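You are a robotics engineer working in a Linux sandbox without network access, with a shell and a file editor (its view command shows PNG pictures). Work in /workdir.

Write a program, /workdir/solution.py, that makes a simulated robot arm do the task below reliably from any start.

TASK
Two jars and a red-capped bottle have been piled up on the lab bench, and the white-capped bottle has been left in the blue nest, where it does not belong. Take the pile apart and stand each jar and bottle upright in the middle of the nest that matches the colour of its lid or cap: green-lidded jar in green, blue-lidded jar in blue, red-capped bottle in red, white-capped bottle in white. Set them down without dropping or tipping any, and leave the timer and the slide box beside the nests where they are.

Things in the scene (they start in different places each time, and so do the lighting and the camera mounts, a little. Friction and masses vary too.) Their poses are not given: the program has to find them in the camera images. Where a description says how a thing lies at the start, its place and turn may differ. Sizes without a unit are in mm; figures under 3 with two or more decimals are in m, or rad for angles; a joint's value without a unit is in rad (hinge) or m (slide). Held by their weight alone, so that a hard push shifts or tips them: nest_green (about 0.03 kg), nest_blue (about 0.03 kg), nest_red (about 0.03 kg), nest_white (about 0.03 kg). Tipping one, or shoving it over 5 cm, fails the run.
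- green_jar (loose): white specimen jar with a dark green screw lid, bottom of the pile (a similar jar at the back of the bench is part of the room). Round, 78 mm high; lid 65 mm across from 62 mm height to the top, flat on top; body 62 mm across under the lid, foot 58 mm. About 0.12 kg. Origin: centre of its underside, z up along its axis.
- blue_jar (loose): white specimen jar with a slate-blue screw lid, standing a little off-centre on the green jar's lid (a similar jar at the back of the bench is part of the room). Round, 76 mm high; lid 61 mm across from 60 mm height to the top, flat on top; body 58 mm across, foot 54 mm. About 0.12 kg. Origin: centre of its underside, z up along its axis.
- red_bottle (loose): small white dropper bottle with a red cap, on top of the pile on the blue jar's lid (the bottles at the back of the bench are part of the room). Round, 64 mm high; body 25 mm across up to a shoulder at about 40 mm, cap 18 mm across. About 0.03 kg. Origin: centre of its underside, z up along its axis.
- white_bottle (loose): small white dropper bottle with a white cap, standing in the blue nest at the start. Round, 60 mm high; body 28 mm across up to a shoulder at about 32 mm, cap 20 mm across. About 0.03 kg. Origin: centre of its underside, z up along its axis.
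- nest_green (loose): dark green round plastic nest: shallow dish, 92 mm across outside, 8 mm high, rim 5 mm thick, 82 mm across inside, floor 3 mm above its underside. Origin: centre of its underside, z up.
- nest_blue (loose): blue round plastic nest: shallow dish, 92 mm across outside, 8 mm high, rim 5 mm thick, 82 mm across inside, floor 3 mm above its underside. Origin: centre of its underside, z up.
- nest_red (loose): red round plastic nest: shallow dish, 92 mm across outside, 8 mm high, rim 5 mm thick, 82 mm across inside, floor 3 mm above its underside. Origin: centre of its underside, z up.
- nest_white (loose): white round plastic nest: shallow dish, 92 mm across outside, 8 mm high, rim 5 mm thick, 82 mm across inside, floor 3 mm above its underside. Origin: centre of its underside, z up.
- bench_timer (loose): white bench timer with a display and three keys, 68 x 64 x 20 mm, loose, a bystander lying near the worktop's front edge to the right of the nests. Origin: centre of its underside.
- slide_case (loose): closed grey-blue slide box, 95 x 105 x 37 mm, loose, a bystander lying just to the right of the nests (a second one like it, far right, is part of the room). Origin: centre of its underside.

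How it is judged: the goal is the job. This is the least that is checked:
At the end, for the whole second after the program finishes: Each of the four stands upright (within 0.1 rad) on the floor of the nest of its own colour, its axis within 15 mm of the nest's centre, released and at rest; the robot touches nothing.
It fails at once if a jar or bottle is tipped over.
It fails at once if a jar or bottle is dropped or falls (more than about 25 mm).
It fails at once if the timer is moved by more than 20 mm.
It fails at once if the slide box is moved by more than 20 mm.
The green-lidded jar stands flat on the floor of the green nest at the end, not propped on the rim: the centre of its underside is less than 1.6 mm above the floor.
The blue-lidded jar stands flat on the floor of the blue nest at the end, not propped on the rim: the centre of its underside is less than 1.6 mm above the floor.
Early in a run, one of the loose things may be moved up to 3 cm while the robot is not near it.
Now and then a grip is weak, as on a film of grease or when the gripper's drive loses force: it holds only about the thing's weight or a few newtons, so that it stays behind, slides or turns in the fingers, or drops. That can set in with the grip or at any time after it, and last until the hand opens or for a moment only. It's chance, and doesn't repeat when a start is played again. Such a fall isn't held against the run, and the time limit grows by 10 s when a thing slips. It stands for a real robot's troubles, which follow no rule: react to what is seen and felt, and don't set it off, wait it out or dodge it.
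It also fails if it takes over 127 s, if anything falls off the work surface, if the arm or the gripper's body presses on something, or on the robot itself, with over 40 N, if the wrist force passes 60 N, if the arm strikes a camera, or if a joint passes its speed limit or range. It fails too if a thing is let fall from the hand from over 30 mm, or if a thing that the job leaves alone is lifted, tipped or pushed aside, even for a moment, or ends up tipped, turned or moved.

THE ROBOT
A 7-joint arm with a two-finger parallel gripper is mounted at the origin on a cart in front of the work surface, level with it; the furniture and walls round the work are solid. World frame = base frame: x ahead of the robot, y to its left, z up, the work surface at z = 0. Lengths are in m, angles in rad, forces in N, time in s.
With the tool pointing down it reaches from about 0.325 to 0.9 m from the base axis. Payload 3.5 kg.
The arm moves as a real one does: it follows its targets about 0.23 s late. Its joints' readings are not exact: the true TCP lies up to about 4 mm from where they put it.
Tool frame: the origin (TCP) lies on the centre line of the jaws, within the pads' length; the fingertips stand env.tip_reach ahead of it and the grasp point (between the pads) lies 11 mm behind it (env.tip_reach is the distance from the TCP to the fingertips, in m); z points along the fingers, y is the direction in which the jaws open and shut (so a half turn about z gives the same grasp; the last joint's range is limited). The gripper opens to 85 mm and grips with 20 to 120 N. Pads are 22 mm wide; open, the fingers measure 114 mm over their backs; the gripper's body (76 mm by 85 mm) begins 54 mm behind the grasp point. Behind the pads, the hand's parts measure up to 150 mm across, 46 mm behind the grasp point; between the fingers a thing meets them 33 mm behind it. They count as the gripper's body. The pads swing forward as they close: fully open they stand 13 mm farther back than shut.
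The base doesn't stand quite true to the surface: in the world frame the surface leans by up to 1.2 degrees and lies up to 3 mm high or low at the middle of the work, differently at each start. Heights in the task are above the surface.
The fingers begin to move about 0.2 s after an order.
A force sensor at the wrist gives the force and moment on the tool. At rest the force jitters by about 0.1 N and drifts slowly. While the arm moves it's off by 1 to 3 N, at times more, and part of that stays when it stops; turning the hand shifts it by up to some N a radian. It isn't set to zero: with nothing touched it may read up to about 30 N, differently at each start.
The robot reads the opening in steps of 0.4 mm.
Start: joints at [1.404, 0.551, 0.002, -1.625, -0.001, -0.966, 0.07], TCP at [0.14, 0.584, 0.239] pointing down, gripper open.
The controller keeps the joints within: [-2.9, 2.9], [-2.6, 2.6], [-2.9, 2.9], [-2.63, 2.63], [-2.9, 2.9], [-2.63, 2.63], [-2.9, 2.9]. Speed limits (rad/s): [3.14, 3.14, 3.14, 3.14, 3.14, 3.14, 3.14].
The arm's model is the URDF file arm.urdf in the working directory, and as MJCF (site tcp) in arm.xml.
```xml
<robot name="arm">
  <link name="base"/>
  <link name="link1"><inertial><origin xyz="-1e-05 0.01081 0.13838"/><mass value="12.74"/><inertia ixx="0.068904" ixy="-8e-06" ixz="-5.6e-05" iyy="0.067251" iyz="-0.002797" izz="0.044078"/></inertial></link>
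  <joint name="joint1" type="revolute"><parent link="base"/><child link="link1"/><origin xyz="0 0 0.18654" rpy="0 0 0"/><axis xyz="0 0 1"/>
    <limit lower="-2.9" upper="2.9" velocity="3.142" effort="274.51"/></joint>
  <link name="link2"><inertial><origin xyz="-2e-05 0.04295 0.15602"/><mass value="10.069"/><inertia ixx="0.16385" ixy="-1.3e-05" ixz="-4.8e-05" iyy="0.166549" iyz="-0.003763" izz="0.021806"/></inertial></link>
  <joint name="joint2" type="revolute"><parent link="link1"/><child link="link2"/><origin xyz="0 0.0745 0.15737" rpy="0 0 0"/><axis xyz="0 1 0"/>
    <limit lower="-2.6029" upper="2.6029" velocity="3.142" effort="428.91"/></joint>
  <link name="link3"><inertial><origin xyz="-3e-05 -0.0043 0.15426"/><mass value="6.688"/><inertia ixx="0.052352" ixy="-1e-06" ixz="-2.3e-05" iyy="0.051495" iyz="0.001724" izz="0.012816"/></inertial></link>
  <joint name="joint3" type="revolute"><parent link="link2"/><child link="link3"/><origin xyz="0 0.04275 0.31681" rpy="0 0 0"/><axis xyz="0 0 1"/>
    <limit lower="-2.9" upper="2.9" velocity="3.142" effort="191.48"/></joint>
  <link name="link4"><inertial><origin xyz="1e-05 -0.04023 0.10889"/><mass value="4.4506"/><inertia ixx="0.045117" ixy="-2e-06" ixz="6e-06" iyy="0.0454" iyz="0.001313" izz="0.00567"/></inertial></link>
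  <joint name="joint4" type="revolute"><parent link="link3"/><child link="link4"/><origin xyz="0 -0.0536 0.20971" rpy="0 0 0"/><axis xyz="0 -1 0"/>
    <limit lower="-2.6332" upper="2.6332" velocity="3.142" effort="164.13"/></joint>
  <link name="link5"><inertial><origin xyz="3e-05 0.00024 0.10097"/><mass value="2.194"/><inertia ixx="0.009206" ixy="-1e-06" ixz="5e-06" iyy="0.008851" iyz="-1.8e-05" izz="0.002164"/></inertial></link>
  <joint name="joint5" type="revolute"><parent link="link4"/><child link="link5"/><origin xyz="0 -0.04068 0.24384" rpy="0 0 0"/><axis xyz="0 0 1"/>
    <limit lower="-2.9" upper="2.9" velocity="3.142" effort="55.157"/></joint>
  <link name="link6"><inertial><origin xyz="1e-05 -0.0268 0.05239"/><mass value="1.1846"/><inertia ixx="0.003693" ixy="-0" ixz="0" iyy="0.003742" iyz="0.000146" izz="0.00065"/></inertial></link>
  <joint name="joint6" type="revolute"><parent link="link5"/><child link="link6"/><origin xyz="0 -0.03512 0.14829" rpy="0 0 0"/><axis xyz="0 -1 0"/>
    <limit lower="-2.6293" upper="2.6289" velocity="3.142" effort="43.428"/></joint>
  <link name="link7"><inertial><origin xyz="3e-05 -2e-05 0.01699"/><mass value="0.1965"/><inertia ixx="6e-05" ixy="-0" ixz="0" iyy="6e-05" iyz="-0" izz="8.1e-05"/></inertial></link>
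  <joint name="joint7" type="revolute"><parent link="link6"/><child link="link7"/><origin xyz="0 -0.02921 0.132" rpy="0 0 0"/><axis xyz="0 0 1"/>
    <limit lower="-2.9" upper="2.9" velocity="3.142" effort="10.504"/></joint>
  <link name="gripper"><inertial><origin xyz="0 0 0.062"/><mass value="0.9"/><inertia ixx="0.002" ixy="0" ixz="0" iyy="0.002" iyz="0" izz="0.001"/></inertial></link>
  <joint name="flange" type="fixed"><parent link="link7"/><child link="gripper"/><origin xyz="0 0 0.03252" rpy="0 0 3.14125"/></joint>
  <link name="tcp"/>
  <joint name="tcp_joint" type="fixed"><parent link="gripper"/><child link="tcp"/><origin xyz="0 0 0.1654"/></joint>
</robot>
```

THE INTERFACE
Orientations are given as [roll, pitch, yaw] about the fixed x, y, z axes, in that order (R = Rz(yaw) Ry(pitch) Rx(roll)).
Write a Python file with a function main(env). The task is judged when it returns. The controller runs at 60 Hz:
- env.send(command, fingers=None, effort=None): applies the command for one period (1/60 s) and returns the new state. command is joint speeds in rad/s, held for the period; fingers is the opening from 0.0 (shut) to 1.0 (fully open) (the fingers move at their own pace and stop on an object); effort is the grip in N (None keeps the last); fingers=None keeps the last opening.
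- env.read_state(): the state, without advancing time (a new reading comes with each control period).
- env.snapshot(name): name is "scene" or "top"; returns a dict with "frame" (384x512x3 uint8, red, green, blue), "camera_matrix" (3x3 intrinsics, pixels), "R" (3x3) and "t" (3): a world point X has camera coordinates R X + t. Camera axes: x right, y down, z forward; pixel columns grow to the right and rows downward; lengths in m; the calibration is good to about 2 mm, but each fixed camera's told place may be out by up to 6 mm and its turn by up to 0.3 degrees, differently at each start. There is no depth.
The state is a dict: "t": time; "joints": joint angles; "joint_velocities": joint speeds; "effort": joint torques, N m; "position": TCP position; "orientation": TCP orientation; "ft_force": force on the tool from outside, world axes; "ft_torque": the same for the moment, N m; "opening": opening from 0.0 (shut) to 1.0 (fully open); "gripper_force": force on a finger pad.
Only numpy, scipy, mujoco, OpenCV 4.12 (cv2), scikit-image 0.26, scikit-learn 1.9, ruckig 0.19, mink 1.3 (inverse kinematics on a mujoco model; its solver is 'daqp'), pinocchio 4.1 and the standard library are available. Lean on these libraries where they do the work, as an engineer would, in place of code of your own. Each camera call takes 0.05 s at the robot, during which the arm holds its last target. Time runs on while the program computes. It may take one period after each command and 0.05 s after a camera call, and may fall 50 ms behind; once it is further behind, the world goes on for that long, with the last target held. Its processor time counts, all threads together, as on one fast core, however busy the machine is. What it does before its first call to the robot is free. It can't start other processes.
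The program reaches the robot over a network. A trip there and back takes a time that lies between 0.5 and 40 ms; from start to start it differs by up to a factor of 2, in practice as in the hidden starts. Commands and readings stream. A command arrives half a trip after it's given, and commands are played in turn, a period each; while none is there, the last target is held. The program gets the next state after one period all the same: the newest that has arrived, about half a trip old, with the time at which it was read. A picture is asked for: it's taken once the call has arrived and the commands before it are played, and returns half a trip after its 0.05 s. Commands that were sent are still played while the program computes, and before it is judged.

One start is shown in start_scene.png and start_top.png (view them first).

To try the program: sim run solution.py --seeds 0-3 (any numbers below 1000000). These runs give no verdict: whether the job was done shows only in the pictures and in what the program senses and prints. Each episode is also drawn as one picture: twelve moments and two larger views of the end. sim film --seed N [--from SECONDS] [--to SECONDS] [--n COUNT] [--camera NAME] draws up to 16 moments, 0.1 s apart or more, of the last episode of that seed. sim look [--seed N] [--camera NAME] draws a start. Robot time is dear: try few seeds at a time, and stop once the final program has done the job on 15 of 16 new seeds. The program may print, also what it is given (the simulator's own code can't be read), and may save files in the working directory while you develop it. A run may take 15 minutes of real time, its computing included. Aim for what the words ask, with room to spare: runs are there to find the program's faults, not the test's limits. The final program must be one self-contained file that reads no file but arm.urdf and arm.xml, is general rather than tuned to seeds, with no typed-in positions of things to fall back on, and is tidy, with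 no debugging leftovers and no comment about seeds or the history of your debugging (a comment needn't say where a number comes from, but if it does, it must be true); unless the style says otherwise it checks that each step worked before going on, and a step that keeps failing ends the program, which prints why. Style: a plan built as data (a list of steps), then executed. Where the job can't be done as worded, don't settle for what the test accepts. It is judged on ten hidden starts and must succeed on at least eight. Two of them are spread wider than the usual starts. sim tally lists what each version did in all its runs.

```bash
cd /workdir; ls -la; cat arm.xml; sim --help; nproc
```

View /workdir/start_scene.png

View /workdir/start_top.png

```text
total 616
drwxr-xr-x  3 agent agent   4096 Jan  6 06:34 .
drwxr-xr-x 23 root  root    4096 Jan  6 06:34 ..
-rw-r--r--  1 agent agent   3490 Jan  1  1970 arm.urdf
-rw-r--r--  1 agent agent   2423 Jan  1  1970 arm.xml
drwxr-xr-x  2 agent agent   4096 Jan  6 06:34 pics
-rw-r--r--  1 agent agent 316388 Jan  1  1970 start_scene.png
-rw-r--r--  1 agent agent 290008 Jan  1  1970 start_top.png
<mujoco model="arm">
  <compiler angle="radian" eulerseq="XYZ"/>
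  <worldbody>
    <body name="link1" pos="0 0 0.18654" euler="0 0 0">
      <joint name="joint1" axis="0 0 1" range="-2.9 2.9" armature="5.45"/>
      <inertial pos="-1e-05 0.01081 0.13838" mass="12.74" fullinertia="0.068904 0.067251 0.044078 -8e-06 -5.6e-05 -0.002797"/>
      <body name="link2" pos="0 0.0745 0.15737" euler="0 0 0">
        <joint name="joint2" axis="0 1 0" range="-2.6029 2.6029" armature="14.2"/>
        <inertial pos="-2e-05 0.04295 0.15602" mass="10.069" fullinertia="0.16385 0.166549 0.021806 -1.3e-05 -4.8e-05 -0.003763"/>
        <body name="link3" pos="0 0.04275 0.31681" euler="0 0 0">
          <joint name="joint3" axis="0 0 1" range="-2.9 2.9" armature="2.94"/>
          <inertial pos="-3e-05 -0.0043 0.15426" mass="6.688" fullinertia="0.052352 0.051495 0.012816 -1e-06 -2.3e-05 0.001724"/>
          <body name="link4" pos="0 -0.0536 0.20971" euler="0 0 0">
            <joint name="joint4" axis="0 -1 0" range="-2.6332 2.6332" armature="2.82"/>
            <inertial pos="1e-05 -0.04023 0.10889" mass="4.4506" fullinertia="0.045117 0.0454 0.00567 -2e-06 6e-06 0.001313"/>
            <body name="link5" pos="0 -0.04068 0.24384" euler="0 0 0">
              <joint name="joint5" axis="0 0 1" range="-2.9 2.9" armature="0.513"/>
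              <inertial pos="3e-05 0.00024 0.10097" mass="2.194" fullinertia="0.009206 0.008851 0.002164 -1e-06 5e-06 -1.8e-05"/>
              <body name="link6" pos="0 -0.03512 0.14829" euler="0 0 0">
                <joint name="joint6" axis="0 -1 0" range="-2.6293 2.6289" armature="0.218"/>
                <inertial pos="1e-05 -0.0268 0.05239" mass="1.1846" fullinertia="0.003693 0.003742 0.00065 -0 0 0.000146"/>
                <body name="link7" pos="0 -0.02921 0.132" euler="0 0 0">
                  <joint name="joint7" axis="0 0 1" range="-2.9 2.9" armature="0.0408"/>
                  <inertial pos="3e-05 -2e-05 0.01699" mass="0.1965" fullinertia="6e-05 6e-05 8.1e-05 -0 0 -0"/>
                  <body name="gripper" pos="0 0 0.03252" euler="0 0 3.14125">
                    <inertial pos="0 0 0.062" mass="0.9" diaginertia="0.002 0.002 0.001"/>
                    <site name="tcp" pos="0 0 0.1654"/>
                  </body>
                </body>
              </body>
            </body>
          </body>
        </body>
      </body>
    </body>
  </worldbody>
</mujoco>usage: sim [-h] {run,look,film,tally} ...

positional arguments:
  {run,look,film,tally}

options:
  -h, --help            show this help message and exit
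4
```

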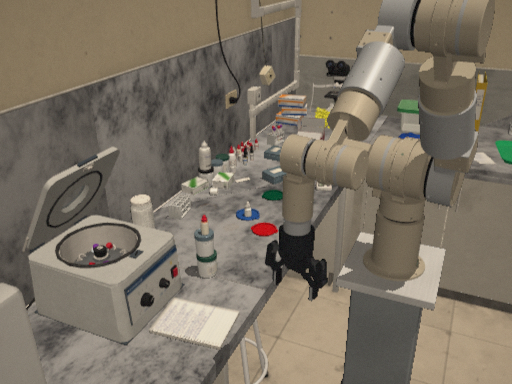

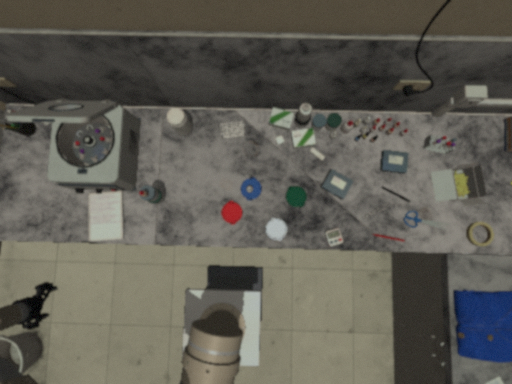

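```bash
cd /workdir; for c in run look film tally; do sim $c --help; done; ls pics; cat > probe.py <<'E'
import numpy as np, pickle, time, os
def main(env):
    s=env.read_state(); print(s, env.tip_reach, [a for a in dir(env) if not a.startswith('_')])
    d={n:[env.snapshot(n) for i in range(3)] for n in('scene','top')}
    for n in d:
        c=d[n][0]; print(n,c['camera_matrix'],c['R'],c['t'],-c['R'].T@c['t'])
    print(env.read_state()['t'])
    os.makedirs('data',exist_ok=True)
    pickle.dump(d,open('data/p%d.pkl'%len(os.listdir('data')),'wb'))
E
sim run probe.py --seeds 0
```

```text
usage: sim run [-h] [--seeds SEEDS] [--film] program

positional arguments:
  program

options:
  -h, --help     show this help message and exit
  --seeds SEEDS
  --film
usage: sim look [-h] [--seed SEED] [--camera CAMERA]

options:
  -h, --help       show this help message and exit
  --seed SEED
  --camera CAMERA
usage: sim film [-h] [--seed SEED] [--from START] [--to STOP] [--n N]
                [--camera CAMERA]

options:
  -h, --help       show this help message and exit
  --seed SEED
  --from START
  --to STOP
  --n N
  --camera CAMERA
usage: sim tally [-h] [program]

positional arguments:
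  program

options:
  -h, --help  show this help message and exit
seed 0: ran (1.62 s)
  peaks (forces smoothed over 0.04 s; joint_speed as a share of its limit): {'wrist_N': 0.16, 'joint_speed': 0.0}
  printed:
    {'t': 0.0, 'joints': array([ 1.40382691e+00,  5.51424340e-01,  3.33450886e-03, -1.62456729e+00,
            1.08742262e-04, -9.65467648e-01,  7.03022314e-02]), 'joint_velocities': array([-0.0033545 , -0.0004591 , -0.00237073,  0.00019959, -0.00090863,
            0.00112278,  0.00069489]), 'effort': array([-1.94470912e-01, -7.06001038e+01, -5.94194942e+00,  1.87511102e+01,
           -1.24320249e+00, -9.27540431e-02,  1.16744610e-02]), 'position': array([0.13841896, 0.58393257, 0.23909598]), 'orientation': array([-3.13975128e+00, -7.05933117e-06,  1.33665050e+00]), 'ft_force': array([ 3.06172451,  5.76949409, -9.65655738]), 'ft_torque': array([ 0.1506654 , -0.18602021, -0.06459433]), 'gripper_force': 0.0, 'opening': 0.9976580796252926} 0.008 ['PlanningError', 'read_state', 'send', 'snapshot', 'tip_reach']
    scene [[490.43862863   0.         255.34550756]
     [  0.         490.43862863 191.10080133]
     [  0.           0.           1.        ]] [[-0.91731994 -0.39728271 -0.02627872]
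     [-0.1542839   0.41553252 -0.8963979 ]
     [ 0.36704305 -0.81822929 -0.44247059]] [0.43021306 0.23914031 1.60457555] [-0.15740978  1.38445635  0.93564782]
    top [[336.82857897   0.         252.57583745]
     [  0.         336.82857897 189.30186501]
     [  0.           0.           1.        ]] [[ 0.00265756 -0.99995346 -0.00927458]
     [-0.99415723 -0.00164111 -0.10792915]
     [ 0.10790891  0.00950722 -0.99411533]] [-0.11774464  0.57584028  1.39932018] [ 0.42178958 -0.13009779  1.45214356]
    0.3167
1 run
```

```bash
cd /workdir; sim run probe.py --seeds 1-7 | grep -v '^  *\[' | cut -c1-150 | grep -i seed; ls pics data; cat > v.py <<'E'
import pickle,cv2,numpy as np
T=[];S=[]
for i in range(8):
    d=pickle.load(open(f'data/p{i}.pkl','rb'))
    T.append(cv2.resize(d['top'][0]['frame'][110:270,110:390],None,fx=3,fy=3,interpolation=cv2.INTER_CUBIC))
    S.append(cv2.resize(d['scene'][0]['frame'][150:310,160:350],None,fx=3,fy=3,interpolation=cv2.INTER_CUBIC))
    print([np.round(-d[n][0]['R'].T@d[n][0]['t'],3) for n in d],[d[n][0]['camera_matrix'][0,0] for n in d],np.std(d['top'][0]['frame'].astype(float)-d['top'][1]['frame']))
cv2.imwrite('t.png',np.vstack([np.hstack(T[i:i+2]) for i in range(0,8,2)])[...,::-1])
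cv2.imwrite('s.png',np.vstack([np.hstack(S[i:i+4]) for i in range(0,8,4)])[...,::-1])
E
python3 v.py
```

View /workdir/t.png

View /workdir/s.png

```text
seed 1: ran (1.62 s)
seed 2: ran (1.61 s)
seed 3: ran (1.62 s)
seed 4: ran (1.61 s)
seed 5: ran (1.62 s)
seed 6: ran (1.62 s)
seed 7: ran (1.61 s)
data:
p0.pkl
p1.pkl
p2.pkl
p3.pkl
p4.pkl
p5.pkl
p6.pkl
p7.pkl

pics:
[array([-0.157,  1.384,  0.936]), array([ 0.422, -0.13 ,  1.452])] [np.float64(490.4386286263196), np.float64(336.8285789690133)] 2.52381198293782
[array([-0.126,  1.414,  0.928]), array([ 0.445, -0.123,  1.447])] [np.float64(490.4386286263196), np.float64(336.8285789690133)] 2.6380553852812234
[array([-0.171,  1.401,  0.921]), array([ 0.393, -0.141,  1.463])] [np.float64(490.4386286263196), np.float64(336.8285789690133)] 2.56883348666782
[array([-0.166,  1.382,  0.942]), array([ 0.402, -0.153,  1.472])] [np.float64(490.4386286263196), np.float64(336.8285789690133)] 2.6286901249231196
[array([-0.135,  1.42 ,  0.946]), array([ 0.44 , -0.121,  1.446])] [np.float64(490.4386286263196), np.float64(336.8285789690133)] 2.61077074646246
[array([-0.18 ,  1.386,  0.932]), array([ 0.409, -0.139,  1.442])] [np.float64(490.4386286263196), np.float64(336.8285789690133)] 2.8346882106674363
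[array([-0.15 ,  1.406,  0.943]), array([ 0.398, -0.152,  1.471])] [np.float64(490.4386286263196), np.float64(336.8285789690133)] 2.716279810279174
[array([-0.126,  1.419,  0.959]), array([ 0.426, -0.15 ,  1.477])] [np.float64(490.4386286263196), np.float64(336.8285789690133)] 2.759441147346062
```

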